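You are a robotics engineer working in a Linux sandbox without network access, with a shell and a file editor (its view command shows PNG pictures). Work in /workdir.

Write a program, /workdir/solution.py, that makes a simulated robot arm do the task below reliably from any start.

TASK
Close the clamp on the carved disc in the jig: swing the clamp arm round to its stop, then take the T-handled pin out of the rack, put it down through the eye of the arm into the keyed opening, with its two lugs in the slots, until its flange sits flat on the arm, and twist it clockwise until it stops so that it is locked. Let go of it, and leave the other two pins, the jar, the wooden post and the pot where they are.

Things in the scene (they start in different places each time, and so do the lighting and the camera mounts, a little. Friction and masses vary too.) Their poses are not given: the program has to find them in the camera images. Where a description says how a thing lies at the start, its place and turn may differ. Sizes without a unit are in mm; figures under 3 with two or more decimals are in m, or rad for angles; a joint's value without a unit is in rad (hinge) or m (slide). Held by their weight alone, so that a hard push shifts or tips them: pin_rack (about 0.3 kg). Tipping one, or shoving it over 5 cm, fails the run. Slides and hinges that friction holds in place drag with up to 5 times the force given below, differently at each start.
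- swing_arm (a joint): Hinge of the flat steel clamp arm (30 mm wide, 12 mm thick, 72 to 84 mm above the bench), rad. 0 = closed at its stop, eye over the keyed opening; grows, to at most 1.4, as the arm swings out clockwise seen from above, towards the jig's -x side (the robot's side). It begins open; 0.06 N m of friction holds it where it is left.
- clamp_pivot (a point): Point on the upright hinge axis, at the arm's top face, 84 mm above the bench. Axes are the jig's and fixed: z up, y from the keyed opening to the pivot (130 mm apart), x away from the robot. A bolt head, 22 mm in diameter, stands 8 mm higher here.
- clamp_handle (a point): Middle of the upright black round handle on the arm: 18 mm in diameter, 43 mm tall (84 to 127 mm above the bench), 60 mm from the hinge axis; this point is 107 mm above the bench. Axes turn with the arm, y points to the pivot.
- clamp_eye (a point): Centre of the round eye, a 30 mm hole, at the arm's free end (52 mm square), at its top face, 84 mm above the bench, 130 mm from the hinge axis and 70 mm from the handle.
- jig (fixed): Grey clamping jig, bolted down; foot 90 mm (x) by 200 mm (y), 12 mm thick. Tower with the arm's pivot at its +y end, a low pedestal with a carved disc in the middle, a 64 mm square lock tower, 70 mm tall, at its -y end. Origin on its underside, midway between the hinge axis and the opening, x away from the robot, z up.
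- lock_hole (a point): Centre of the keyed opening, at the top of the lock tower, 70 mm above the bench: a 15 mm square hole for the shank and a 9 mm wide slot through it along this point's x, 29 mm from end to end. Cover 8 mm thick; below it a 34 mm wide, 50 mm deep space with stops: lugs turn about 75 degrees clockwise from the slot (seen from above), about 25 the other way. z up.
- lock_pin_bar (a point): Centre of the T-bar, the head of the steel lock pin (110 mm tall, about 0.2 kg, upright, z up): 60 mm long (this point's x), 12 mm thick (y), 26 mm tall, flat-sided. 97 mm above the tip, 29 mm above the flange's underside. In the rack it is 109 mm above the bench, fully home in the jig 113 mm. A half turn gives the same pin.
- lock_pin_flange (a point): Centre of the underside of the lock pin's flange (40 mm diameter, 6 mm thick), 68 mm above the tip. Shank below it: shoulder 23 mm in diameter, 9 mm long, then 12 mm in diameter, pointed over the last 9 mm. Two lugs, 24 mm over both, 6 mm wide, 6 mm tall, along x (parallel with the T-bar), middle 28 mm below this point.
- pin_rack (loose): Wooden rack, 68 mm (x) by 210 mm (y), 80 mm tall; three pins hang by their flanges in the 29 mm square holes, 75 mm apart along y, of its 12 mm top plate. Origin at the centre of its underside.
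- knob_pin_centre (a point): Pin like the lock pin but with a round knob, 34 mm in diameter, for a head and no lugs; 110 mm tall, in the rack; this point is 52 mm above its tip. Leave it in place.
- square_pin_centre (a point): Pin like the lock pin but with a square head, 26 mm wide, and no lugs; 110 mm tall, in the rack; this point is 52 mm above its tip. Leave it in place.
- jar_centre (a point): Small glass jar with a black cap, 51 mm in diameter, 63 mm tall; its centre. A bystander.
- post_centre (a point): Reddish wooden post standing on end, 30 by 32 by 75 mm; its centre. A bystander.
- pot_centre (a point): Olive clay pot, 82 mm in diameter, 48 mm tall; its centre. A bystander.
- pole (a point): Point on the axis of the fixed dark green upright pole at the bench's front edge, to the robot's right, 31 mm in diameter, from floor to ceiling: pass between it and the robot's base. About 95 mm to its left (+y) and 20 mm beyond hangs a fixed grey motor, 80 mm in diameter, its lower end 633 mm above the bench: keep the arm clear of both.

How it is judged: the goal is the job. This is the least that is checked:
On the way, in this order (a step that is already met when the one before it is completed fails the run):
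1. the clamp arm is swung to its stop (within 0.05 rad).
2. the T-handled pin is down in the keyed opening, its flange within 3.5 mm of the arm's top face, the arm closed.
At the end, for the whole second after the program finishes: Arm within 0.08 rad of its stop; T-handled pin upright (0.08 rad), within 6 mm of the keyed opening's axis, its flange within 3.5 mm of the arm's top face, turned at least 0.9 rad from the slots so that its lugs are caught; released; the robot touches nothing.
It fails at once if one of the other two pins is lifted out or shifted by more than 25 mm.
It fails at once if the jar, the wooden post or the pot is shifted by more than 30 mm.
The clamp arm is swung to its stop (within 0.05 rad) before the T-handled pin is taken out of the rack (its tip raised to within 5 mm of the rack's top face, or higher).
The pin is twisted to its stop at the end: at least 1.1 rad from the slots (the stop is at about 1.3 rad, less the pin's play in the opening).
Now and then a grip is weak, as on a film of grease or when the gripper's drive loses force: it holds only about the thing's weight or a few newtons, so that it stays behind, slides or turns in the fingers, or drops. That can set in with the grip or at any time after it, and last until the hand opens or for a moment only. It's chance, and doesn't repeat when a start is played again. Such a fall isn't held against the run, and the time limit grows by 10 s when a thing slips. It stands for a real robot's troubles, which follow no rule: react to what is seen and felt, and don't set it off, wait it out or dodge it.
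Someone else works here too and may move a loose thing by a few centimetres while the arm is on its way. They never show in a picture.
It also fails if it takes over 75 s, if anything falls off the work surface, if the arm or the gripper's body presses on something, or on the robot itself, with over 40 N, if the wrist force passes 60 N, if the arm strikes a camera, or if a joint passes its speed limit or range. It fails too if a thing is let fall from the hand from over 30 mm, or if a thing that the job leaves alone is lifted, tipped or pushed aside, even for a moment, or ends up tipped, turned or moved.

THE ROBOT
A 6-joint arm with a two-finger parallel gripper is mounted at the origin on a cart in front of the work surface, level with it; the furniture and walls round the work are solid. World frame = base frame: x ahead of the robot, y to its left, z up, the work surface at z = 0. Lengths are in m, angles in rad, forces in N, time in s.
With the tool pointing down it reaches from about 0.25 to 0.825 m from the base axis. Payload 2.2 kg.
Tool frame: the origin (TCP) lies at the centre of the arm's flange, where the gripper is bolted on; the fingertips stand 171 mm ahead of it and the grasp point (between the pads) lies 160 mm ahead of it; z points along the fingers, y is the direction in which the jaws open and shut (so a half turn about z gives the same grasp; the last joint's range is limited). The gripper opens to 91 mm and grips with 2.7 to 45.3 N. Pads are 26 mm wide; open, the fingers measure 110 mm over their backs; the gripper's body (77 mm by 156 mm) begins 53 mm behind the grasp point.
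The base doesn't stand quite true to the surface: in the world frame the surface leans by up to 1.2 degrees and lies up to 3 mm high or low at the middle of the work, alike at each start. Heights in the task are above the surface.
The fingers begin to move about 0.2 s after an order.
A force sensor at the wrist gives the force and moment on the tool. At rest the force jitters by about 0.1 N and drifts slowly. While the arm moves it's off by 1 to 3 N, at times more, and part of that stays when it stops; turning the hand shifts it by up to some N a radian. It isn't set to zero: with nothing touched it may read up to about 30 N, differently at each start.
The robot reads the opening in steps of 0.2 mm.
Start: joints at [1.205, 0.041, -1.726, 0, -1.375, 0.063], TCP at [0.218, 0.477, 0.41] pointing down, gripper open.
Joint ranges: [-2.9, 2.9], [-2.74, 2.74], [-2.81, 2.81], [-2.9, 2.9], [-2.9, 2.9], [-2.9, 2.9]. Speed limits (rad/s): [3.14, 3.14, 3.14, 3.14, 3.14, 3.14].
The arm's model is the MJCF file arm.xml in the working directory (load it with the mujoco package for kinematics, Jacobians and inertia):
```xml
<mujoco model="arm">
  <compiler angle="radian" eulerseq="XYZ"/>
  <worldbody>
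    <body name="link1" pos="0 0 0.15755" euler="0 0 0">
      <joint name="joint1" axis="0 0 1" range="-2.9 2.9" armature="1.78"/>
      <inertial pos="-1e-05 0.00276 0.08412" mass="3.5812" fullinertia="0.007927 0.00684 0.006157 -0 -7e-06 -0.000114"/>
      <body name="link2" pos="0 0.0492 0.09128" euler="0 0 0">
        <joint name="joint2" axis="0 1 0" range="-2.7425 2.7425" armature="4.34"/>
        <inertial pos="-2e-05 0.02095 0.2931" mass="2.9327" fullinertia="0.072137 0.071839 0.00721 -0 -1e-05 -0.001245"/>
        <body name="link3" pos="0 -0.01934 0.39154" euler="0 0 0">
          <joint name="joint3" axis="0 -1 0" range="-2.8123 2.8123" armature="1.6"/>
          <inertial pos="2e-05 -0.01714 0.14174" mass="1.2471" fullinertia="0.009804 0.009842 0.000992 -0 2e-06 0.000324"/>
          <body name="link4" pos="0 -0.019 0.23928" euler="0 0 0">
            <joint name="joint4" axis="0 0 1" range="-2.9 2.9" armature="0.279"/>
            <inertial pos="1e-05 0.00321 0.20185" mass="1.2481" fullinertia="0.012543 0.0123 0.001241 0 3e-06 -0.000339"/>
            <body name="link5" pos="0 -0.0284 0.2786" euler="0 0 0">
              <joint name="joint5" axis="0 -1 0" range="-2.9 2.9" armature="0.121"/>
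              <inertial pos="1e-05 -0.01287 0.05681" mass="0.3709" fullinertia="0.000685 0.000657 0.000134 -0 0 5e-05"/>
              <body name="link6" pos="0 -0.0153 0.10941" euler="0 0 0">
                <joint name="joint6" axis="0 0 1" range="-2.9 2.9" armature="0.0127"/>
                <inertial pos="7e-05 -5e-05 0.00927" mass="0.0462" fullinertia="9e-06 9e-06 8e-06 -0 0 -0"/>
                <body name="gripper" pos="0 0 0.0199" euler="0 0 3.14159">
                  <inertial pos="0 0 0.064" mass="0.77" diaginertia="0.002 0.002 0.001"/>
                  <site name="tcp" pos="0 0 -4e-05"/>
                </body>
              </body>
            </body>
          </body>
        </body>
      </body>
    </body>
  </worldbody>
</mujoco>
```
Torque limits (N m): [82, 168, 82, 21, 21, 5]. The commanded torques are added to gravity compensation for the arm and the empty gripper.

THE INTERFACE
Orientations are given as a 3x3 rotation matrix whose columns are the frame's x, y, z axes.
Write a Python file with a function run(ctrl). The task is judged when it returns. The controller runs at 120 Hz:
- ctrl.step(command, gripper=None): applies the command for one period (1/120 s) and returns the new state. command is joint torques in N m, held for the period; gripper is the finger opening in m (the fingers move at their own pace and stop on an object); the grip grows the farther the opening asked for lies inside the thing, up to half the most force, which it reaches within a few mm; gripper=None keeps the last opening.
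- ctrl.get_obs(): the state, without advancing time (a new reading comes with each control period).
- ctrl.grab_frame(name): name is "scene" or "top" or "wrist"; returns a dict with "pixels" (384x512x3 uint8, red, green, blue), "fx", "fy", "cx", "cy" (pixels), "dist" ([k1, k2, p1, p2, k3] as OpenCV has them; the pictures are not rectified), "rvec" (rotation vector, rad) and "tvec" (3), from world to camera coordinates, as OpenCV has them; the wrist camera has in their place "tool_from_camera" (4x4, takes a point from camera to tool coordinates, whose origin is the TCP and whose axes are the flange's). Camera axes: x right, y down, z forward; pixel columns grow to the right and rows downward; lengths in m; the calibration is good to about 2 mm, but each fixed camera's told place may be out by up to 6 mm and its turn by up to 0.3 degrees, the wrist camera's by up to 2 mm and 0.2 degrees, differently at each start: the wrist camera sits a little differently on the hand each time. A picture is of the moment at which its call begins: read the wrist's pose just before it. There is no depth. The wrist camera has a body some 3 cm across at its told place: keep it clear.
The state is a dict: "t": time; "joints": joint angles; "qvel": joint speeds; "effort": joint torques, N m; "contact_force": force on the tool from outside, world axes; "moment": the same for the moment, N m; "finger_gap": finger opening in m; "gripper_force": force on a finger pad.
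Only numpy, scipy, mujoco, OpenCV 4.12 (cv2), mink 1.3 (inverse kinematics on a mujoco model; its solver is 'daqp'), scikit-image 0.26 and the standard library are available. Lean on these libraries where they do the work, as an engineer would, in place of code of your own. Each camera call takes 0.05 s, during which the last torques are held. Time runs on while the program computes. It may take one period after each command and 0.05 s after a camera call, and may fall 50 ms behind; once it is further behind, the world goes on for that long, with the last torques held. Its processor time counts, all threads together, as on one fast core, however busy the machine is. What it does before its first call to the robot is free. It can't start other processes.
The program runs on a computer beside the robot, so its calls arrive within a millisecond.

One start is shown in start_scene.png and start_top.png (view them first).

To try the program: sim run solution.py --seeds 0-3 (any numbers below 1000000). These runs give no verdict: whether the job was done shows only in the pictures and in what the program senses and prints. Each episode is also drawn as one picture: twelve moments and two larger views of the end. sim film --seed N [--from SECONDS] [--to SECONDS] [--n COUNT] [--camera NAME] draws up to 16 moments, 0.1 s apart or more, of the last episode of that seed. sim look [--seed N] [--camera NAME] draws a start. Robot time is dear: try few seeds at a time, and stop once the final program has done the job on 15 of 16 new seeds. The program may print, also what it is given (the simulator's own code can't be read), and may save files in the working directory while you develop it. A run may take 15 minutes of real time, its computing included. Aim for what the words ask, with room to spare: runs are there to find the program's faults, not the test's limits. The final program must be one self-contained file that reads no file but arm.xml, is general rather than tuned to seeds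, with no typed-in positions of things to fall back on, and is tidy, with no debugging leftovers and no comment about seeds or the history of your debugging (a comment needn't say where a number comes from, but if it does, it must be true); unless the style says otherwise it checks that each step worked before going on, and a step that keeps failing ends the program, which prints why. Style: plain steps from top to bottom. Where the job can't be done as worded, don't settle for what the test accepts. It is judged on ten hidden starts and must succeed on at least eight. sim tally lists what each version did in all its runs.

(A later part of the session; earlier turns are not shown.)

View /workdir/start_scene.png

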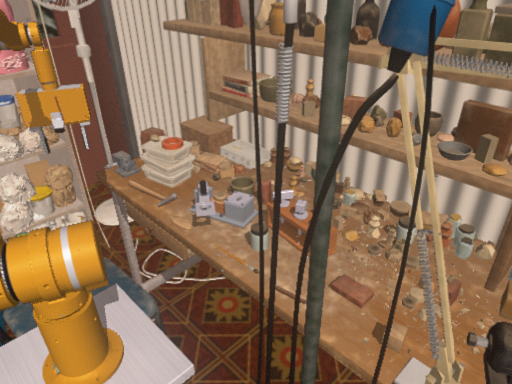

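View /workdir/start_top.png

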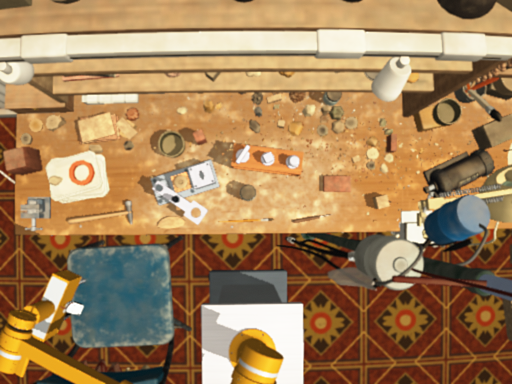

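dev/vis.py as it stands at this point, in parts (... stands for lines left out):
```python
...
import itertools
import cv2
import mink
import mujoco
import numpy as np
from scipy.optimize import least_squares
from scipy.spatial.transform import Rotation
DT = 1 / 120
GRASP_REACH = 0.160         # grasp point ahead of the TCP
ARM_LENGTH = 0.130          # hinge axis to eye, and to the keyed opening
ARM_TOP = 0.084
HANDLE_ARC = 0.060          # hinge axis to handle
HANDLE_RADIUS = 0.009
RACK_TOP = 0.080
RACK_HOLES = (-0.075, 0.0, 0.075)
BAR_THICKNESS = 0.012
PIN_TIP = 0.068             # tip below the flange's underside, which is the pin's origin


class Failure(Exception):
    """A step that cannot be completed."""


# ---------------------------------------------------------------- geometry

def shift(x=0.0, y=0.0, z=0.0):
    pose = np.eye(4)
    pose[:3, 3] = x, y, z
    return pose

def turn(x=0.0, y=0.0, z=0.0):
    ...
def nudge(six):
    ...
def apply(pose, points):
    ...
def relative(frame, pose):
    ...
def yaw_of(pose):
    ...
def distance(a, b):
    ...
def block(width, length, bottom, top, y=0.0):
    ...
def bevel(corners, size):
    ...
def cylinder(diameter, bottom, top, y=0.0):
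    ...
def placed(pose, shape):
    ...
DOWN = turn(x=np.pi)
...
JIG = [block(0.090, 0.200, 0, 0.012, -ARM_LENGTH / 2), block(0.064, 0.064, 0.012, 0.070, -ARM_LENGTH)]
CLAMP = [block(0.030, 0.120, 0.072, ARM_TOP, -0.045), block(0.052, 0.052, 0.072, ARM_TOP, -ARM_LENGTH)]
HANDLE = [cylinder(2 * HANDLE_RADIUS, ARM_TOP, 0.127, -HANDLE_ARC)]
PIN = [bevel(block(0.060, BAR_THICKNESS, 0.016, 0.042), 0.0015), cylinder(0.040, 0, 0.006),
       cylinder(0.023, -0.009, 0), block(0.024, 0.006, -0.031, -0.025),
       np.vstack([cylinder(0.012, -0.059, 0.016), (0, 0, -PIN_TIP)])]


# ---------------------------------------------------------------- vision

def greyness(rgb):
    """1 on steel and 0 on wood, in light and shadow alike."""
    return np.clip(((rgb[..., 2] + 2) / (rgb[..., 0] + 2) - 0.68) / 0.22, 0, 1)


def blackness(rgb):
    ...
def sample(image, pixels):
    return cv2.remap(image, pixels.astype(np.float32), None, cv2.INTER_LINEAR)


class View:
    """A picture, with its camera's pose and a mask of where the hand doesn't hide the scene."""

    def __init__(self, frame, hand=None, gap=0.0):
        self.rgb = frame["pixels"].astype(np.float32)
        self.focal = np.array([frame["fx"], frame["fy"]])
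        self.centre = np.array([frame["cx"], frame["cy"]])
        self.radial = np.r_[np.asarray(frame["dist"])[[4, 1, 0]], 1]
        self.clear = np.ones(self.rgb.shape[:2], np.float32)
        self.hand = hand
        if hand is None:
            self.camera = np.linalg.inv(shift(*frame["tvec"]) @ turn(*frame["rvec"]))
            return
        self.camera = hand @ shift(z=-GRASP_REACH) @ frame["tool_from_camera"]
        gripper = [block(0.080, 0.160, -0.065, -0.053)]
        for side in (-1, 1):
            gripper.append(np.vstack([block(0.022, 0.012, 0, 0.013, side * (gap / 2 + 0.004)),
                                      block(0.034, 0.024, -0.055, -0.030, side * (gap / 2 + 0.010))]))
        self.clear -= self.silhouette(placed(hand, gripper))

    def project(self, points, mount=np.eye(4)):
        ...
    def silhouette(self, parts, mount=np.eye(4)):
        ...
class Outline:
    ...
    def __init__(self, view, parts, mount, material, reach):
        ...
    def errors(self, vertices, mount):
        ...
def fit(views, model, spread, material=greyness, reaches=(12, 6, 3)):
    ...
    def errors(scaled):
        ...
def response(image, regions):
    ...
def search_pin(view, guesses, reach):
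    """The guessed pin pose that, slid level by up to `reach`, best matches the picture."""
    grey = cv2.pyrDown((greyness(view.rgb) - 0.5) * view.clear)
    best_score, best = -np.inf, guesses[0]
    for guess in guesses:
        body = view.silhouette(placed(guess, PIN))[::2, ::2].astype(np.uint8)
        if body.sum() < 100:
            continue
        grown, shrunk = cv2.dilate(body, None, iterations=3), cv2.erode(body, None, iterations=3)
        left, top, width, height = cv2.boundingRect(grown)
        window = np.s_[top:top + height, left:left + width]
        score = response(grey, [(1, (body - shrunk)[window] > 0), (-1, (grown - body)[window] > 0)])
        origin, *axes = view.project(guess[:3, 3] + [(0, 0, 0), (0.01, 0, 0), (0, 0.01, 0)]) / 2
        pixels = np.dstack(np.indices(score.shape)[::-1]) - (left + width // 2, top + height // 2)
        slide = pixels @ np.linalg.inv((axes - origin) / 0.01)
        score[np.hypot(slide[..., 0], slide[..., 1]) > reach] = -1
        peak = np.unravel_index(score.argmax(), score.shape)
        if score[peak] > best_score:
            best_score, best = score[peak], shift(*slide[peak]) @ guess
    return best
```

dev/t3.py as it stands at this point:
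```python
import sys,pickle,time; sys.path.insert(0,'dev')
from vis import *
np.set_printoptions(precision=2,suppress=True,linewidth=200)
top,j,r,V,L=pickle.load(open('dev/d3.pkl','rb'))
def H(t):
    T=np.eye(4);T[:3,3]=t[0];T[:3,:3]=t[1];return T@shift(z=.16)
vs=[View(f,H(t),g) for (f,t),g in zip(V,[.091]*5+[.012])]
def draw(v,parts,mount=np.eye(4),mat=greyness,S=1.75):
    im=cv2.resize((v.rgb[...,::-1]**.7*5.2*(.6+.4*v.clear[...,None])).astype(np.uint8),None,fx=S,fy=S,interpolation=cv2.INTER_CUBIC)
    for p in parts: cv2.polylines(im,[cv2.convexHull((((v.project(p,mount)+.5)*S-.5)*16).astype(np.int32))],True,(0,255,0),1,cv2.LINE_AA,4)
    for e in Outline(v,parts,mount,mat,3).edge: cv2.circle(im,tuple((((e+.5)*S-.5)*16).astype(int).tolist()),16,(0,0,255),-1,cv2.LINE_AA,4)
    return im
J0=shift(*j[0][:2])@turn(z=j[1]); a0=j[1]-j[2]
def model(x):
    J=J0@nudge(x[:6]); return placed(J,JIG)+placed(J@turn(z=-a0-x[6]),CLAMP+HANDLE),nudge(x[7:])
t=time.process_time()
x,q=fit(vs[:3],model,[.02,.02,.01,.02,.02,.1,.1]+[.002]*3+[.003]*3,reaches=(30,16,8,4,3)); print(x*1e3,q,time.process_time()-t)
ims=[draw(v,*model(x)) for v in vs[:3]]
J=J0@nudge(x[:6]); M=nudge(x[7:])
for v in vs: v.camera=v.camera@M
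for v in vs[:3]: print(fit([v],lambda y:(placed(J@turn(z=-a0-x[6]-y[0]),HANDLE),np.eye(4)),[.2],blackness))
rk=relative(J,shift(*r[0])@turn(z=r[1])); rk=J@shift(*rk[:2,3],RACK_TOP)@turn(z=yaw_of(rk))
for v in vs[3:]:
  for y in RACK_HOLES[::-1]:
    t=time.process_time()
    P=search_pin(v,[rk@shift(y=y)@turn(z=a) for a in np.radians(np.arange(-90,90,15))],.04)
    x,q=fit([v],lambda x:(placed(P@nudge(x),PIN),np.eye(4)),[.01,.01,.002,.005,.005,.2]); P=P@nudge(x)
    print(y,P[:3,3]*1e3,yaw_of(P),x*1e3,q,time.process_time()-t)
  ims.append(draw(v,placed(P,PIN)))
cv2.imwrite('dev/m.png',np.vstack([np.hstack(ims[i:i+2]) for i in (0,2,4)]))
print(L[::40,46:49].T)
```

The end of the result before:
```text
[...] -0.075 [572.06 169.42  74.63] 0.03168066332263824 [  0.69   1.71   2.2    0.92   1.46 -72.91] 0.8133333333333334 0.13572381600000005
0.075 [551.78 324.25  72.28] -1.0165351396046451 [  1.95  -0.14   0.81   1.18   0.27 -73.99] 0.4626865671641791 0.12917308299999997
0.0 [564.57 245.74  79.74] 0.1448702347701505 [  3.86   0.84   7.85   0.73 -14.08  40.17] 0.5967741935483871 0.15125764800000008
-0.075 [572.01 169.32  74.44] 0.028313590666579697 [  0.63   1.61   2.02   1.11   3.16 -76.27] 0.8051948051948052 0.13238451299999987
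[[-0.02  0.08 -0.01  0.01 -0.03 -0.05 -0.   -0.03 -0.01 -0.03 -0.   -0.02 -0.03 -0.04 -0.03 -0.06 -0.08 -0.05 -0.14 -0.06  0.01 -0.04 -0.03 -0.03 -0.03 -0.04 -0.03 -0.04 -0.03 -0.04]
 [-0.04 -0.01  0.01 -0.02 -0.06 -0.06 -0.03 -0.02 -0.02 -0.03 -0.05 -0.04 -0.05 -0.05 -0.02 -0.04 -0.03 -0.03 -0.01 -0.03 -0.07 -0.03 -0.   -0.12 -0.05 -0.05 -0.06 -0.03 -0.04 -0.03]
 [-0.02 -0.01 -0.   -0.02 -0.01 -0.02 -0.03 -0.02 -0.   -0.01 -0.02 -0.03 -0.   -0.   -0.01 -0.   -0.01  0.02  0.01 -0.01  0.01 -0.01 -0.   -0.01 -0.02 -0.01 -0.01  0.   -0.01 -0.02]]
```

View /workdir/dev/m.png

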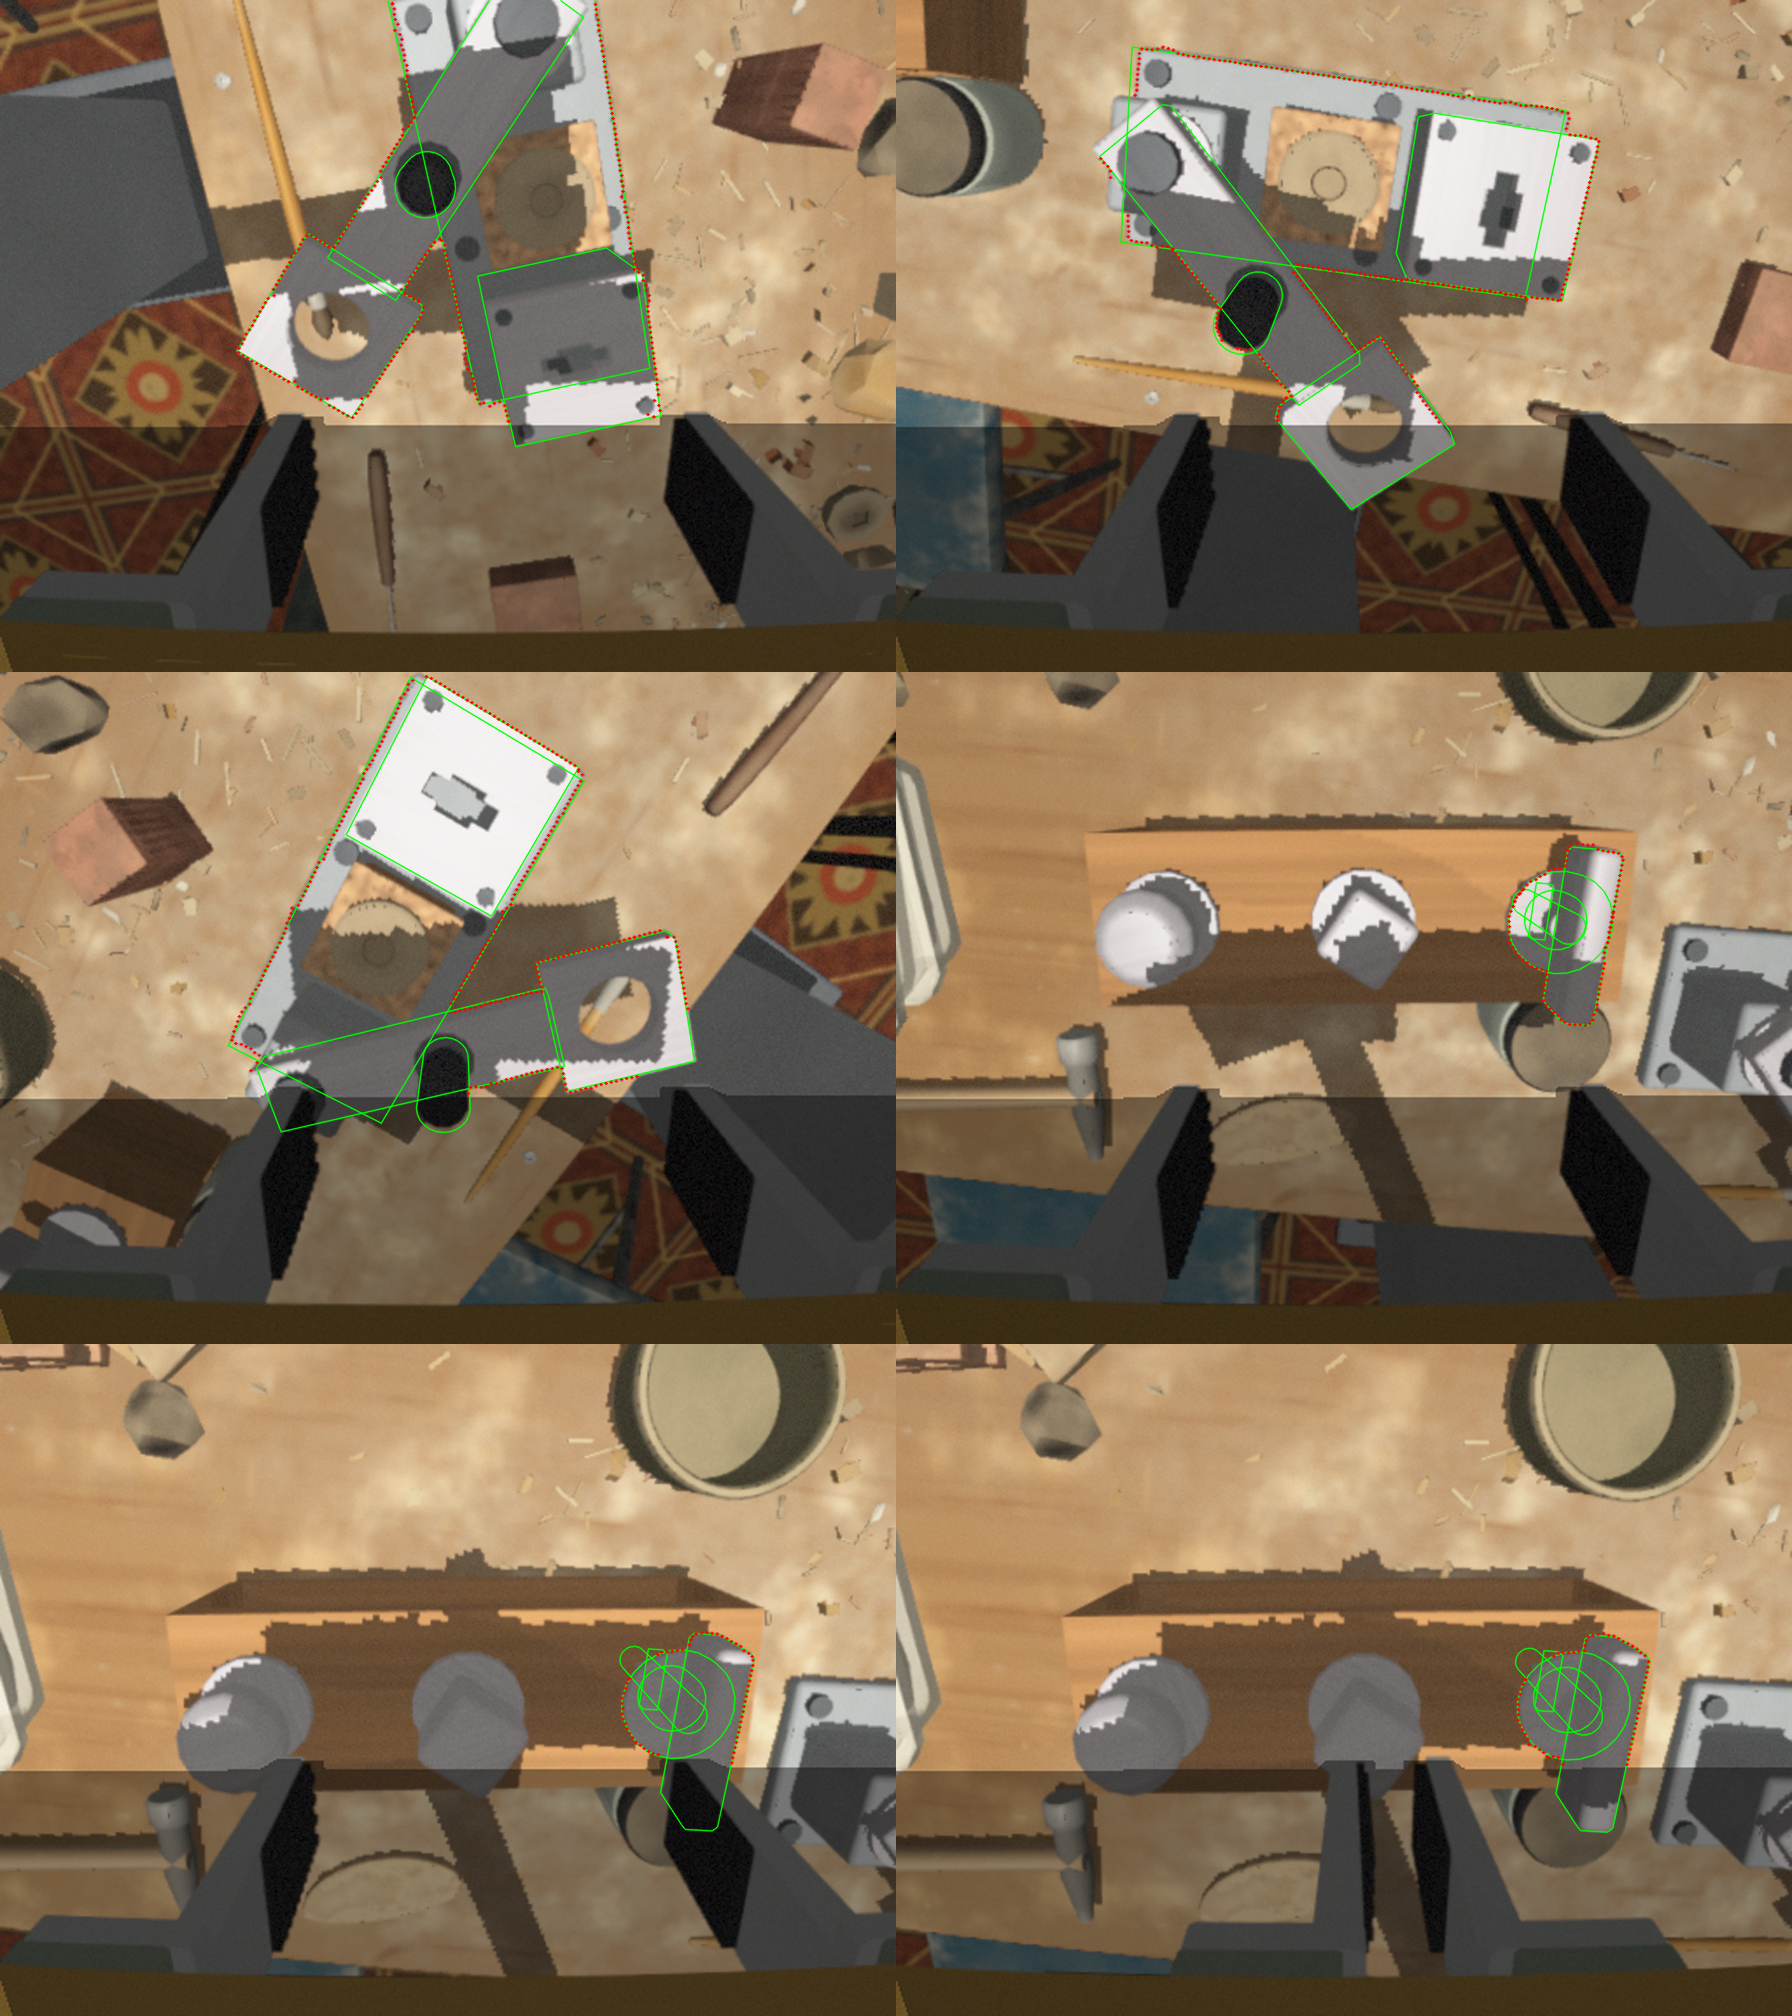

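```bash
cd /workdir; python - <<'E'
s=open('dev/vis.py').read()
s=s.replace("gripper = [block(0.080, 0.160, -0.065, -0.053)]","gripper = [block(0.077, 0.156, -0.100, -0.085), block(0.034, 0.156, -0.100, -0.053)]")
open('dev/vis.py','w').write(s)
s=open('dev/t3.py').read()
s=s[:s.index('def model')]+'''
def model(x):
    J=J0@nudge(x[:6]); e=x[13:]
    jig=[block(.09+e[0],.2+e[1],0,.012,-.065+e[2]),block(.064+e[3],.064+e[3],.012,.07,-.13)]
    cl=[block(0.030+e[4], 0.120, 0.072, ARM_TOP, -0.045), block(0.052+e[5], 0.052+e[5], 0.072, ARM_TOP, -ARM_LENGTH)]
    return placed(J,jig)+placed(J@turn(z=-a0-x[6]),cl+HANDLE),nudge(x[7:13])
for ex in ([.005]*6,[1e-6,1e-6,.005,1e-6,1e-6,1e-6]):
    x,q=fit(vs[:3],model,[.02,.02,.01,.02,.02,.1,.1]+[.002]*3+[.003]*3+ex,reaches=(30,16,8,4,3,3)); print(x*1e3,q)
ims=[draw(v,*model(x),S=2.5) for v in vs[:3]]
J=J0@nudge(x[:6]); M=nudge(x[7:13])
for v,im in zip(vs,ims):
    for p in placed(J,[block(.015,.015,.07,.07,-.13),block(.029,.009,.07,.07,-.13),cylinder(.022,.092,.092)])+placed(J@turn(z=-a0-x[6]),[cylinder(.03,.084,.084,-.13)]):
        cv2.polylines(im,[cv2.convexHull((((v.project(p,M)+.5)*2.5-.5)*16).astype(np.int32))],True,(255,0,255),1,cv2.LINE_AA,4)
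cv2.imwrite('dev/m.png',np.vstack([np.hstack([ims[0][:,200:1100],ims[1][:,200:1100]]),np.hstack([ims[2][:,200:1100],draw(vs[5],[cylinder(.1,0,.1)+[.56,.24,0]],S=2.5)[:,200:1100]])]))
'''
open('dev/t4.py','w').write(s)
E
python dev/t4.py
```

View /workdir/dev/m.png

```text
[-5.22  8.62 -0.8   7.51 19.75 47.34  5.02  0.07  0.23  0.04 -0.01 -0.2  -0.08 -2.39 -2.41 -5.77 -0.24 -1.32 -0.4 ] 0.8632162661737524
[-5.37  7.64 -4.51  8.42 22.37 53.33 21.74 -0.19 -0.3  -0.21  1.16  0.31  0.09 -0.    0.   -4.87  0.   -0.    0.  ] 0.8346080305927343
```

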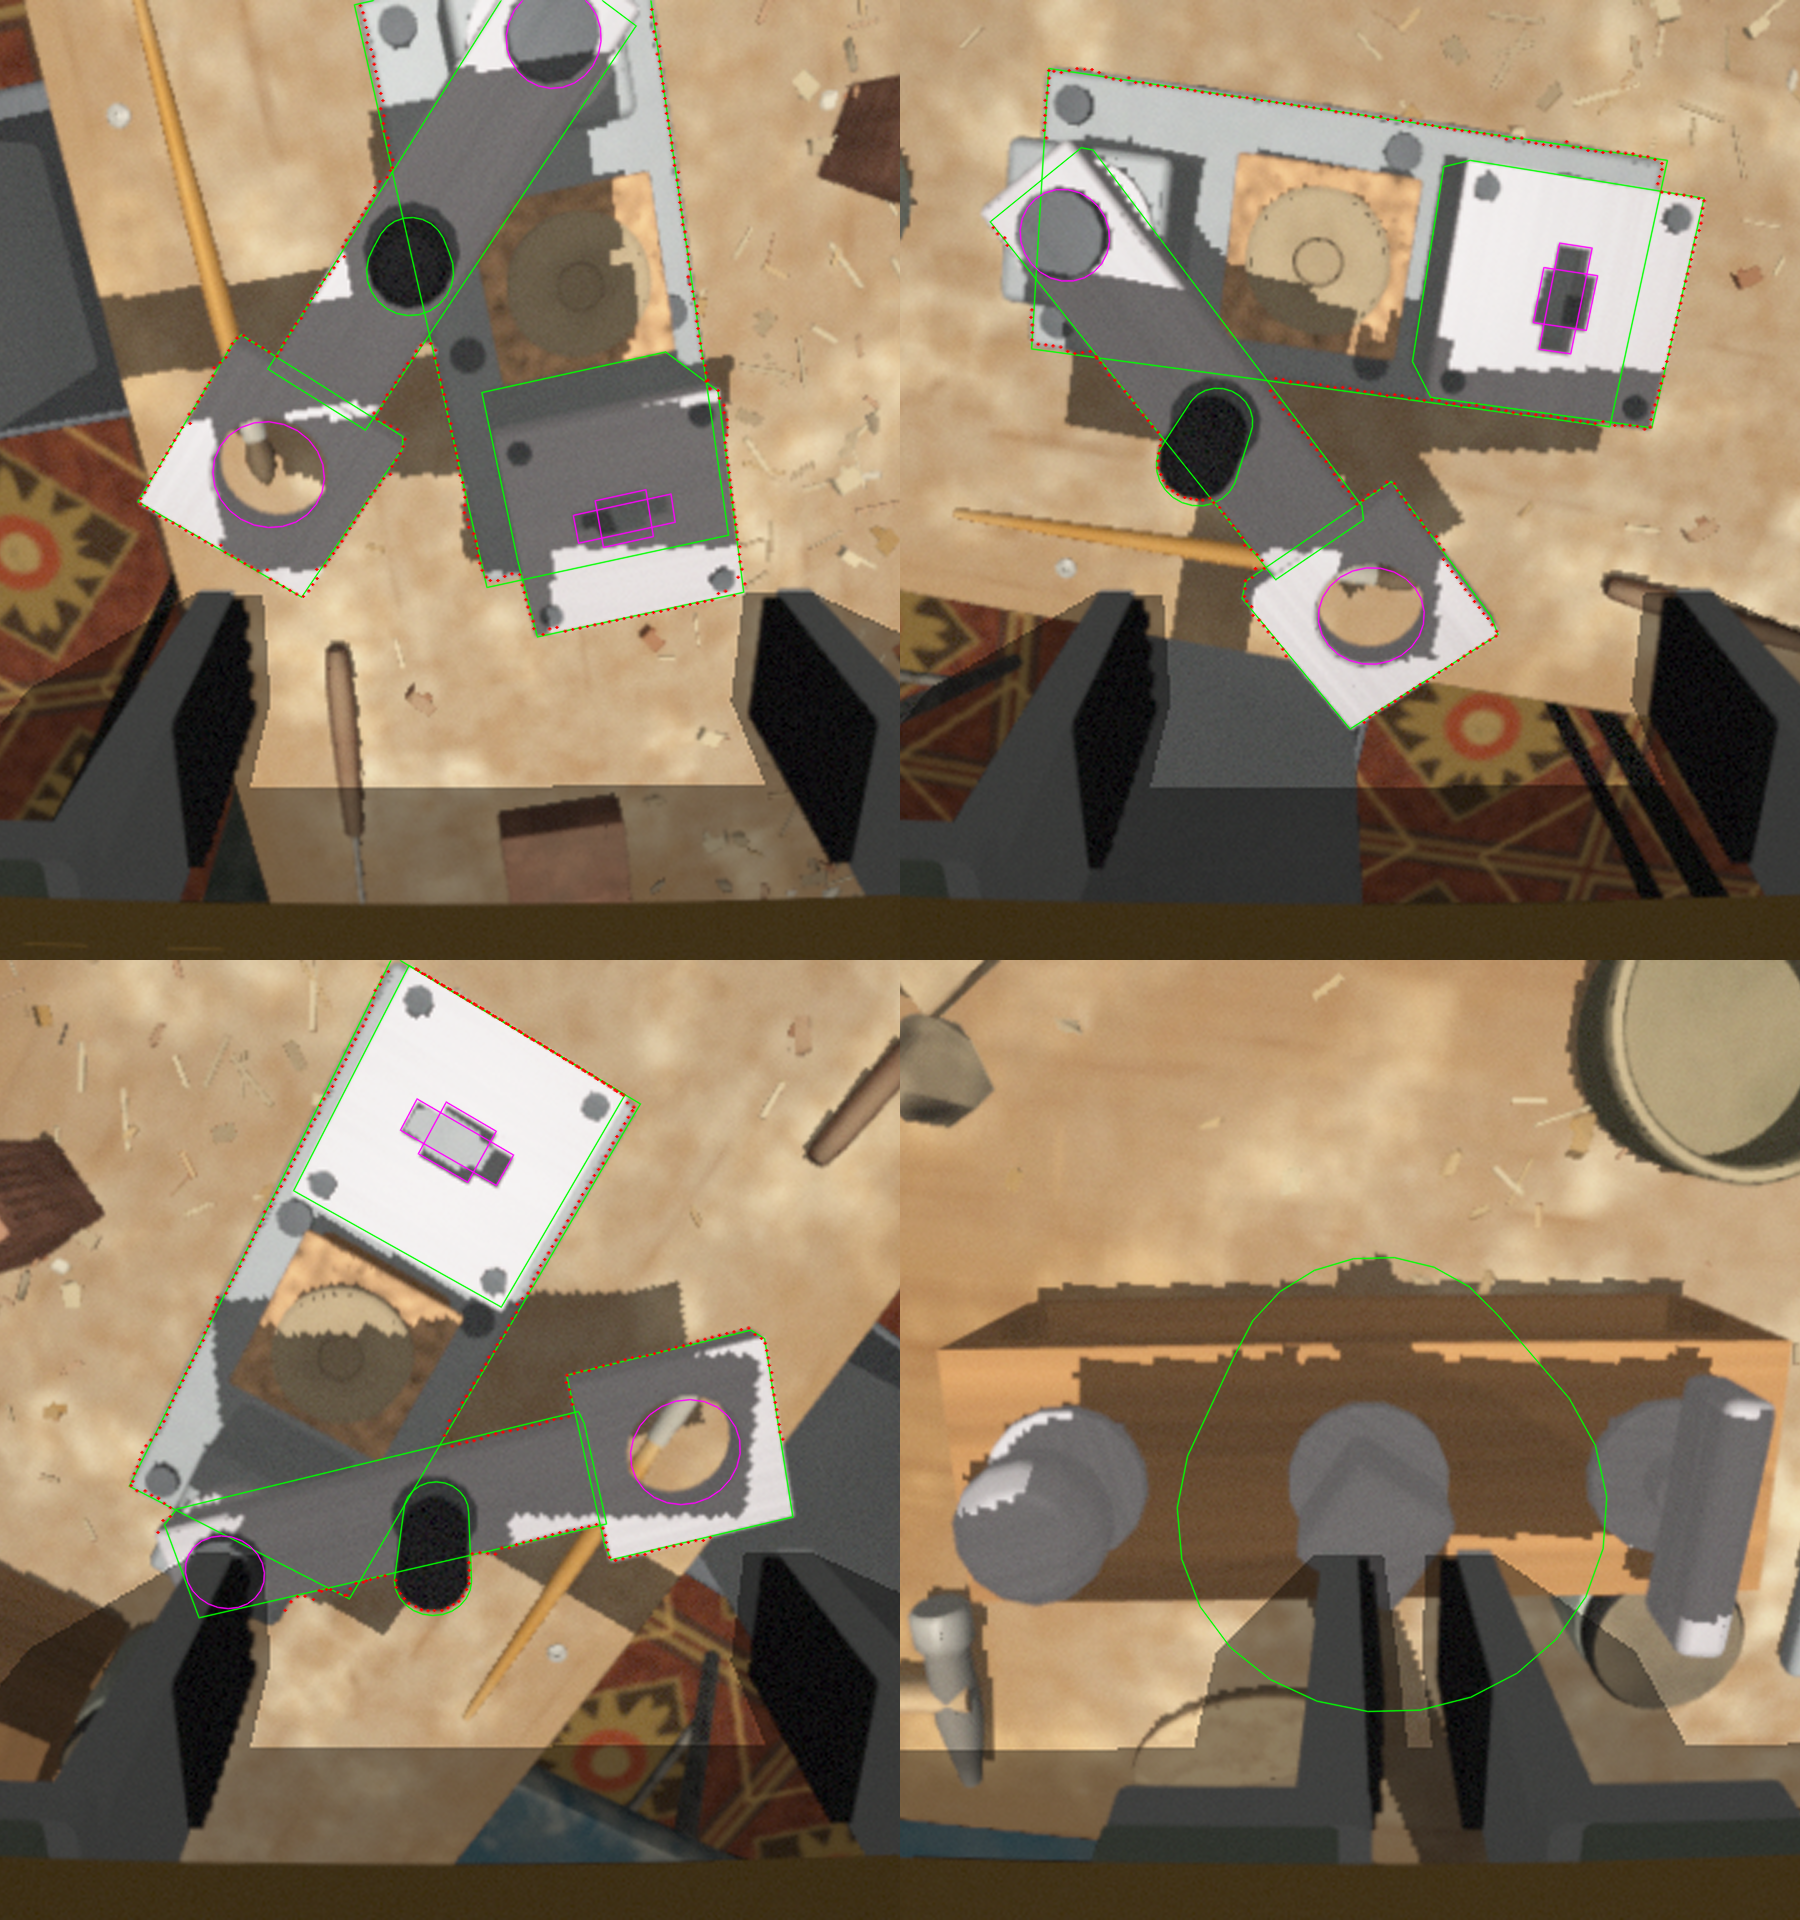

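```bash
cd /workdir; python - <<'E'
s=open('dev/vis.py').read()
a=s.index('JIG = ['); b=s.index('# ---------------------------------------------------------------- vision')
s=s[:a]+'''JIG = [bevel(block(0.090, 0.200, 0, 0.012, -0.070), 0.002), block(0.064, 0.064, 0.012, 0.070, -ARM_LENGTH)]
CLAMP = [bevel(block(0.030, 0.122, 0.072, ARM_TOP, -0.045), 0.0015),
         block(0.052, 0.052, 0.072, ARM_TOP, -ARM_LENGTH)]
HANDLE = [np.vstack([cylinder(2 * HANDLE_RADIUS, ARM_TOP, 0.123, -HANDLE_ARC),
                     cylinder(0.013, 0.123, 0.127, -HANDLE_ARC)])]
PIN_HEAD = [bevel(block(0.060, BAR_THICKNESS, 0.016, 0.042), 0.002), cylinder(0.040, 0, 0.006)]
PIN = PIN_HEAD + [cylinder(0.023, -0.009, 0), block(0.024, 0.006, -0.031, -0.025),
                  np.vstack([cylinder(0.012, -0.059, 0.016), (0, 0, -PIN_TIP)])]


'''+s[b:]
s=s.replace("view.silhouette(placed(guess, PIN))","view.silhouette(placed(guess, PIN_HEAD))")
s=s.replace("gripper = [block(0.077, 0.156, -0.100, -0.085), block(0.034, 0.156, -0.100, -0.053)]","gripper = [block(0.034, 0.156, -0.100, -0.053)]")
s=s.replace('''which is the pin's origin
''','''which is the pin's origin
BAR_HEIGHT = 0.029          # middle of the T-bar above the flange's underside
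CLEAR_HEIGHT = 0.165        # of the grasp point: the empty hand passes over everything
CARRY_HEIGHT = 0.140        # of the pin's tip: it passes over the other pins and the handle
WIDE_OPEN = 0.091
STRADDLE = 0.036            # opening with which the fingers go down round the handle or the bar
TRIES = 4
''')
s+='''

def survey(view):
    """Rough poses of the jig, the clamp arm and the rack, from the top camera."""
    cell = 0.003
    x, y = np.mgrid[0.30:0.82:cell, -0.55:0.55:cell]
    rgb = sample(view.rgb, view.project(np.dstack([x, y, np.full_like(x, ARM_TOP)])))
    steel = greyness(rgb) * np.clip((rgb[..., 2] - 40) / 140, 0, 1)
    dx, dy = np.mgrid[-62:63, -62:63] * cell

    def patch(yaw, width, length, along):
        u, v = np.cos(yaw) * dx + np.sin(yaw) * dy, np.cos(yaw) * dy - np.sin(yaw) * dx
        return (abs(u) < width / 2) & (abs(v - along) < length / 2)

    def jig_pattern(yaw):
        slot = patch(yaw, 0.024, 0.010, -ARM_LENGTH)
        tower = patch(yaw, 0.062, 0.062, -ARM_LENGTH) & ~slot
        disc = patch(yaw, 0.036, 0.036, -ARM_LENGTH / 2)
        bench = patch(yaw, 0.12, 0.23, -0.07) & ~patch(yaw, 0.10, 0.21, -0.07)
        return [(1, tower), (-0.2, slot), (-0.4, disc), (-0.4, bench)]

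    def clamp_pattern(yaw):
        head = patch(yaw, 0.052, 0.052, -ARM_LENGTH) & ~patch(yaw, 0.030, 0.030, -ARM_LENGTH)
        strip = patch(yaw, 0.028, 0.090, -HANDLE_ARC) & ~patch(yaw, 0.028, 0.026, -HANDLE_ARC)
        eye, handle = patch(yaw, 0.021, 0.021, -ARM_LENGTH), patch(yaw, 0.014, 0.014, -HANDLE_ARC)
        bench = patch(yaw, 0.072, 0.072, -ARM_LENGTH) & ~patch(yaw, 0.058, 0.078, -0.12)
        return [(0.6, head), (0.4, strip), (-0.3, eye), (-0.3, handle), (-0.4, bench)]

    def rack_pattern(yaw):
        pins, margins = (np.any([patch(yaw, size, size, hole) for hole in RACK_HOLES], 0)
                         for size in (0.030, 0.048))
        return [(1, pins), (-1.5, patch(yaw, 0.072, 0.22, 0) & ~margins)]

    def best_match(name, pattern, degrees, allowed=True):
        yaws = np.radians(degrees)
        scores = np.array([response(steel, pattern(yaw)) * allowed for yaw in yaws])
        k, i, j = np.unravel_index(scores.argmax(), scores.shape)
        if scores.max() < 0.45:
            raise Failure(f"the top camera does not show the {name}")
        return shift(x[i, j], y[i, j]) @ turn(z=yaws[k])

    clamp = best_match("clamp arm", clamp_pattern, np.arange(-130, 40, 4))
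    at_hinge = np.hypot(x - clamp[0, 3], y - clamp[1, 3]) < 0.007
    jig = best_match("jig", jig_pattern, np.degrees(yaw_of(clamp)) + np.arange(20, 90, 3), at_hinge)
    rack = best_match("rack", rack_pattern, np.arange(-90, 90, 4))
    return jig, yaw_of(jig) - yaw_of(clamp), rack


# ---------------------------------------------------------------- robot

class Robot:
    """Stiff position control of the hand, with moves that end on contact."""

    BANDWIDTH = np.array([35, 35, 35, 35, 40, 45])          # rad/s
    FRICTION = np.array([2.7, 6.8, 5.4, 1.0, 1.15, 0.26])   # N m, most of the joints' dry friction
    VISCOUS = np.array([2.5, 6.0, 3.5, 0.5, 0.6, 0.2])      # N m s/rad

    def __init__(self, ctrl):
        self.ctrl = ctrl
        self.model = mujoco.MjModel.from_xml_path("arm.xml")
        self.model.opt.gravity[:] = 0
        self.data = mujoco.MjData(self.model)
        self.plan = mink.Configuration(self.model)
        self.task = mink.FrameTask("tcp", "site", position_cost=1.0, orientation_cost=1.0)
        self.opening = WIDE_OPEN
        self.mount = np.eye(4)      # correction to the wrist camera's told pose
        self.speed, self.integral, self.wrench, self.tare = np.zeros((4, 6))
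        self.read(ctrl.get_obs())
        self.plan.update(self.data.qpos)
        self.goal = self.hand

    @property
    def force(self):
        return (self.wrench - self.tare)[:3]

    @property
    def moment(self):
        return (self.wrench - self.tare)[3:]

    def read(self, state):
        self.data.qpos[:], self.data.qvel[:] = state["joints"], state["qvel"]
        mujoco.mj_forward(self.model, self.data)
        tcp = shift(*self.data.site("tcp").xpos)
        tcp[:3, :3] = self.data.site("tcp").xmat.reshape(3, 3)
        self.hand = tcp @ shift(z=GRASP_REACH)
        self.gap, self.grip_force = state["finger_gap"], state["gripper_force"]
        self.wrench = 0.6 * self.wrench + 0.4 * np.r_[state["contact_force"], state["moment"]]

    def step(self, goal):
        self.goal = goal
        joints = self.plan.q
        self.task.set_target(mink.SE3.from_matrix(goal @ shift(z=-GRASP_REACH)))
        speed = mink.solve_ik(self.plan, [self.task], DT, "daqp", damping=1e-6)
        speed /= max(1, abs(speed).max() / 2.5)
        self.plan.integrate_inplace(speed, DT)

        spring = self.BANDWIDTH ** 2 * (joints - self.data.qpos)
        damper = 1.5 * self.BANDWIDTH * ((speed + self.speed) / 2 - self.data.qvel)
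        self.integral += 6 * DT * self.inertia_times(spring)
        self.integral = np.clip(self.integral, -2 * self.FRICTION, 2 * self.FRICTION)
        friction = self.FRICTION * np.tanh(speed / 0.004) + self.VISCOUS * speed
        torque = self.inertia_times((speed - self.speed) / DT + spring + damper)
        self.speed = speed
        self.read(self.ctrl.step(torque + self.data.qfrc_bias + friction + self.integral, self.opening))

    def inertia_times(self, acceleration):
        torque = np.zeros(6)
        mujoco.mj_mulM(self.model, self.data, torque, acceleration)
        return torque

    def wait(self, seconds):
        for _ in range(round(seconds / DT)):
            self.step(self.goal)

    def zero_force(self):
        self.wait(0.1)
        self.tare = self.wrench

    def follow(self, path, seconds, ramp, until=None, yielding=False):
        """Run along path(0..1) at a top speed of 1 / seconds; True if until() ended it early.

        A yielding hand gives way sideways to forces beyond the sensor's error.
        """
        times = np.arange(DT / 2, max(seconds, ramp) + ramp, DT)
        rate = 1 - np.cos(np.pi * np.minimum(np.minimum(times, times[::-1]) / ramp, 1))
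        give = np.zeros(2)
        for progress in np.cumsum(rate) / rate.sum():
            if until and until():
                return True
            if yielding:
                side = self.force[:2]
                give += DT * np.clip(0.0015 * (side - np.clip(side, -3.5, 3.5)), -0.015, 0.015)
            self.step(shift(*give) @ path(progress))
        return False

    def move(self, target, speed=0.45, spin=1.8, ramp=0.4, until=None, yielding=False):
        start = self.goal
        travel = target[:3, 3] - start[:3, 3]
        rotation = Rotation.from_matrix(relative(start, target)[:3, :3]).as_rotvec()
        seconds = max(np.linalg.norm(travel) / speed, np.linalg.norm(rotation) / spin)
        return self.follow(lambda s: shift(*(s * travel)) @ start @ turn(*(s * rotation)),
                           seconds, ramp, until, yielding)

    def lower(self, target, speed, limit=7.0, yielding=False):
        """Move down to the target; True if something stops the hand first."""
        return self.move(target, speed, ramp=0.12, until=lambda: self.force[2] > limit, yielding=yielding)

    def rise(self, height=CLEAR_HEIGHT):
        self.move(shift(z=max(0, height - self.goal[2, 3])) @ self.goal, ramp=0.3)

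    def set_fingers(self, opening):
        """Order an opening and wait until the fingers have stopped."""
        self.opening = opening
        self.wait(0.3)
        for _ in range(25):
            before = self.gap
            self.wait(0.06)
            if abs(self.gap - before) < 0.0003:
                break

    def look(self, camera="wrist"):
        """Come to rest, where the joints' friction holds the arm during computing, and take a picture."""
        self.wait(0.12)
        self.integral[:] = 0
        self.read(self.ctrl.step(np.zeros(6), self.opening))
        frame = self.ctrl.grab_frame(camera)
        view = View(frame, self.hand, self.gap, self.mount) if camera == "wrist" else View(frame)
        self.read(self.ctrl.get_obs())
        return view


# ---------------------------------------------------------------- steps

def measure_jig(robot, rough_jig, rough_swing):
    """The jig's pose and the clamp arm's angle. Looking from three sides also calibrates the wrist camera."""
    middle = apply(rough_jig @ turn(z=-rough_swing / 3), (0, -0.08, 0.19))
    views = []
    for yaw in yaw_of(rough_jig) + np.array([1.3, 0.1, -1.1]):
        robot.move(shift(*middle) @ turn(z=yaw) @ shift(x=-0.025) @ DOWN)
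        views.append(robot.look())

    def model(x):
        jig = rough_jig @ nudge(x[:6])
        return placed(jig, JIG) + placed(jig @ turn(z=-rough_swing - x[6]), CLAMP + HANDLE), nudge(x[7:])

    spread = [0.02, 0.02, 0.005, 0.01, 0.01, 0.1, 0.1] + [0.001] * 3 + [0.002] * 3
    x, match = fit(views, model, spread, reaches=(30, 16, 8, 4, 3))
    if match < 0.55:
        raise Failure(f"the jig does not match the wrist pictures (only {match:.0%} of its outline)")
    robot.mount = nudge(x[7:])
    return rough_jig @ nudge(x[:6]), rough_swing + x[6]


def close_clamp(robot, jig, swing):
    """Push the handle round with one pad of the open hand until the stop is felt, then check by eye."""
    slack = STRADDLE / 2 - HANDLE_RADIUS

    def hand_at(angle, lead=0.0, height=0.108):
        return jig @ turn(z=-angle) @ shift(lead, -HANDLE_ARC, height) @ turn(z=np.pi / 2) @ DOWN

    def blocked():
        return -robot.force @ robot.hand[:3, 1] > 13

    robot.opening = STRADDLE
    for _ in range(TRIES):
        robot.move(hand_at(swing, height=CLEAR_HEIGHT))
        robot.zero_force()
        felt = False
        if not robot.lower(hand_at(swing), 0.08):
            near = min(swing, 0.08)
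            felt = (robot.move(hand_at(swing, slack), 0.025, ramp=0.1, until=blocked)
                    or robot.follow(lambda s: hand_at(swing + s * (near - swing), slack),
                                    (swing - near) / 0.8, 0.3, blocked)
                    or robot.follow(lambda s: hand_at(near - 0.2 * s, slack), 1.2, 0.1, blocked))
            x, y, _ = apply(relative(jig, robot.hand), (0, -slack, 0))
            swing = np.arctan2(-x, -y)
            robot.move(hand_at(swing), ramp=0.15)
        robot.rise()
        (offset,), match = fit([robot.look()],
                               lambda x: (placed(jig @ turn(z=-swing - x[0]), HANDLE), np.eye(4)),
                               [0.3], blackness, reaches=(20, 8, 4))
        swing += offset
        if felt and abs(swing) < 0.04:
            return
    raise Failure(f"the clamp arm stays {swing:.2f} rad from its stop")


def refine_pin(view, guess):
    """The pose of a hanging pin near the guess, or None if it isn't there."""
    x, match = fit([view], lambda x: (placed(guess @ shift(*x[:3]) @ turn(z=x[3]), PIN_HEAD), np.eye(4)),
                   [0.01, 0.01, 0.001, 0.2])
    return guess @ shift(*x[:3]) @ turn(z=x[3]) if match > 0.7 else None


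def grasp_of(pin):
    return pin @ shift(z=BAR_HEIGHT) @ DOWN


def holds_bar(robot):
    return abs(robot.gap - BAR_THICKNESS) < 0.0015


def reach_for_pin(robot, jig, rack):
    """Find the T-handled pin in the rack and put the open fingers round its bar. Returns its pose or None."""
    on_bench = relative(jig, rack)
    top = jig @ shift(*on_bench[:2, 3], RACK_TOP) @ turn(z=yaw_of(on_bench))
    robot.opening = STRADDLE
    robot.move(rack @ shift(x=-0.03, z=0.21) @ DOWN)
    view = robot.look()
    yaws = np.radians(np.arange(-75, 105, 15)) - yaw_of(top)
    pin = refine_pin(view, search_pin(view, [top @ shift(y=y) @ turn(z=yaw) for y in RACK_HOLES for yaw in yaws], 0.07))
    if pin is None:
        return None

    # The rack may be moved meanwhile, so look again from close by, and once more before gripping.
    robot.move(grasp_of(pin @ shift(x=-0.01, z=0.045)))
    view = robot.look()
    pin = refine_pin(view, search_pin(view, [pin @ turn(z=yaw) for yaw in np.linspace(-0.5, 0.5, 5)], 0.06))
    if pin is None:
        return None
    robot.move(grasp_of(pin @ shift(z=0.032)), ramp=0.25)
    robot.zero_force()
    if robot.lower(grasp_of(pin), 0.05):
        return None
    seen = refine_pin(robot.look(), pin)
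    if seen is None or distance(seen, pin) > 0.004:
        return None
    return pin


def pin_in_hand(robot, expected):
    """The pin's pose relative to the hand as the wrist camera sees it, or None if it is gone."""
    view = robot.look()
    if not holds_bar(robot):
        return None
    x, match = fit([view], lambda x: (placed(view.hand @ nudge(x) @ expected, PIN), np.eye(4)),
                   [0.003, 0.0005, 0.003, 0.003, 0.03, 0.003])
    return nudge(x) @ expected if match > 0.5 else None


def take_pin(robot, jig, rack):
    """Draw the pin out of the rack. Returns its pose relative to the hand."""
    for _ in range(TRIES):
        pin = reach_for_pin(robot, jig, rack)
        if pin is not None:
            robot.set_fingers(0.0)
            if holds_bar(robot):
                held = relative(grasp_of(pin), pin)
                robot.move(grasp_of(pin @ shift(z=CARRY_HEIGHT + PIN_TIP - RACK_TOP)), 0.15)
                held = pin_in_hand(robot, held)
                if held is not None:
                    return held
                robot.zero_force()
                robot.lower(grasp_of(pin), 0.06)
            robot.set_fingers(STRADDLE)
        robot.rise()
    raise Failure("could not take the T-handled pin out of the rack")


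def insert_pin(robot, home, held):
    def hand_at(height, x=0.0):
        return home @ shift(x=x, z=height) @ np.linalg.inv(held)

    robot.move(hand_at(CARRY_HEIGHT + PIN_TIP - ARM_TOP, -0.02))
    pin_in_hand(robot, held)
    robot.move(hand_at(PIN_TIP + 0.005), ramp=0.3)
    robot.zero_force()
    robot.lower(hand_at(-0.012), 0.03, yielding=True)
    print('height', relative(home, robot.hand @ held)[:3, 3])


def twist_pin(robot, home):
    robot.move(shift(z=0.0007) @ robot.goal, ramp=0.1)
    start = robot.goal
    felt = robot.follow(lambda s: start @ turn(z=1.55 * s), 2.0, 0.2, lambda: robot.moment[2] > 0.25 or not holds_bar(robot), True)
    print('twist', felt, yaw_of(relative(home, robot.hand)), robot.gap)
    robot.move(robot.hand, ramp=0.1)


def run(ctrl):
    cv2.setNumThreads(1)
    robot = Robot(ctrl)
    try:
        jig, swing, rack = survey(robot.look("top"))
        jig, swing = measure_jig(robot, jig, swing)
        close_clamp(robot, jig, swing)
        held = take_pin(robot, jig, rack)
        home = jig @ shift(y=-ARM_LENGTH, z=ARM_TOP)
        insert_pin(robot, home, held)
        twist_pin(robot, home)
        robot.set_fingers(STRADDLE)
        robot.rise()
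        robot.look()
    except Failure as failure:
        print(f"Stopped: {failure}.")
'''
s=s.replace("def __init__(self, frame, hand=None, gap=0.0):","def __init__(self, frame, hand=None, gap=0.0, mount=np.eye(4)):").replace('@ frame["tool_from_camera"]','@ frame["tool_from_camera"] @ mount')
open('solution.py','w').write(s)
E
cat > dev/hooks.py <<'E'

# ---- development logging
import pickle as _pk, os as _os
np.set_printoptions(precision=2,suppress=True,linewidth=200)
_L=[];_F=[];_T=[0];_V=[]
_read=Robot.read
def _r(self,st):
    _read(self,st); _T[0]=st['t']; g=getattr(self,'goal',self.hand)
    _L.append(np.r_[st['t'],self.hand[:3,3],yaw_of(self.hand),g[:3,3],yaw_of(g),self.force,self.moment,self.gap,self.grip_force,st['joints'],st['contact_force']])
Robot.read=_r
_look=Robot.look
def _lk(self,*a):
    v=_look(self,*a); _V.append((_T[0],v)); return v
Robot.look=_lk
_fit=fit
def fit(views,model,spread,*a,**k):
    x,m=_fit(views,model,spread,*a,**k); print('  %.1f fit'%_T[0],x*1e3,'%.2f'%m)
    for v in views: _F.append(([i for i,(t,w) in enumerate(_V) if w is v][0],model(x),m))
    return x,m
def _wrap(n):
    f=globals()[n]
    def g(*a,**k):
        r=f(*a,**k); print('%.1f %s ->'%(_T[0],n), (r[:3,3]*1e3,round(float(yaw_of(r)),3)) if isinstance(r,np.ndarray) and r.shape==(4,4) else '' if isinstance(r,tuple) else r)
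        if n=='measure_jig': _J.append(r[0]); print('   jig',r[0][:3,3]*1e3,'normal',r[0][:3,2]*1e3,'yaw %.2f swing %.2f'%(yaw_of(r[0]),r[1]))
        return r
    globals()[n]=g
_J=[]
for _n in 'measure_jig close_clamp reach_for_pin take_pin insert_pin twist_pin seat_pin lock_pin carry_pin regrip pick_up_fallen find_fallen'.split():
    if _n in globals(): _wrap(_n)
_run=run
def run(ctrl):
    try: _run(ctrl)
    finally:
        key='%08x'%(int(_V[0][1].rgb.sum(dtype=np.float64))%2**32)
        vs=[(t,{k:(a.astype(np.uint8) if k in('rgb','clear') else a) for k,a in v.__dict__.items()}) for t,v in _V]
        _pk.dump((np.array(_L),vs,_F,_J),open('dev/log/%s.pkl'%key,'wb')); print('log',key)
E
mkdir -p dev/log; cat > dev/go.sh <<'E'
cd /workdir; cat solution.py dev/hooks.py $2 > dev/logged.py; sim run dev/logged.py --seeds $1
E
cat > dev/show.py <<'E'
import sys,pickle; sys.path.insert(0,'/workdir')
from solution import *
np.set_printoptions(precision=2,suppress=True,linewidth=200)
def load(key):
    L,vs,F,J=pickle.load(open(f'/workdir/dev/log/{key}.pkl','rb')); V=[]
    for t,d in vs:
        v=View.__new__(View); v.__dict__=d; v.rgb=v.rgb.astype(np.float32); v.clear=v.clear.astype(np.float32); v.t=t; V.append(v)
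    return L,V,F,J
def draw(v,parts=(),mount=np.eye(4),S=1.25):
    im=cv2.resize((v.rgb[...,::-1]**.7*5.2).astype(np.uint8),None,fx=S,fy=S,interpolation=cv2.INTER_CUBIC)
    for p in parts: cv2.polylines(im,[cv2.convexHull((((v.project(p,mount)+.5)*S-.5)*16).astype(np.int32))],True,(0,255,0),1,cv2.LINE_AA,4)
    cv2.putText(im,'%.1f'%v.t,(5,20),0,.7,(255,255,255),2); return im
def sheet(ims,n=3):
    ims=ims+[ims[0]*0]*(-len(ims)%n); cv2.imwrite('/workdir/dev/m.png',np.vstack([np.hstack(ims[i:i+n]) for i in range(0,len(ims),n)]))
if __name__=='__main__':
    L,V,F,J=load(sys.argv[1])
    if len(sys.argv)>2:
        a,b,n=map(float,sys.argv[2:5])
        for l in L[(L[:,0]>a)&(L[:,0]<b)][::int(n)]: print('%.2f'%l[0],l[1:4]*1e3,'%.3f'%l[4],'e',(l[5:9]-l[1:5])*1e3,'F',l[9:12],'M',l[12:15],'g %.1f %.1f'%(l[15]*1e3,l[16]))
    else:
        best={}
        for i,m,q in F:
            if i not in best or q>best[i][1]: best[i]=(m,q)
        sheet([draw(v,*best[i][0]) if i in best else draw(v) for i,v in enumerate(V) if i>0])
E
sh dev/go.sh 0
```

```text
seed 0: ran (25.75 s, 0.78 s of it while the program computed)
  peaks (forces smoothed over 0.04 s; joint_speed as a share of its limit): {'wrist_N': 5.42, 'joint_speed': 0.8}
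  printed:
      4.6 fit [ -4.21  -0.59  -1.66   4.32  17.54  -7.25 -40.99  -0.66  -0.34  -0.16   4.94   0.7    0.28] 0.90
    4.6 measure_jig -> 
       jig [562.79 308.59  -1.66] normal [ 15.64  -9.04 999.84] yaw -0.29 swing 1.04
      10.6 fit [-0.68] 0.65
    10.6 close_clamp -> None
      11.8 fit [ -1.25   0.39  -4.89 -42.76] 0.98
      13.0 fit [ 1.24  0.75  2.59 -2.42] 0.94
      14.5 fit [-0.57 -0.21 -0.06  2.03] 0.93
    14.5 reach_for_pin -> (array([498.2 ,  -4.14,  74.16]), 0.478)
      16.5 fit [-0.25  0.35 -0.72  0.71  5.87  0.22] 1.00
    16.5 take_pin -> (array([-0.08,  0.33, 28.28]), 0.0)
      17.5 fit [ 0.36  0.01 -1.39  1.08  0.85  0.09] 0.89
    height [ 0.  0. -0.]
    20.8 insert_pin -> None
    twist True -1.3945235992342757 0.012922000000000001
    23.1 twist_pin -> None
    log 0484474f
seed 0 drawn, picture: /workdir/pics/film_3_0.png
1 run
```

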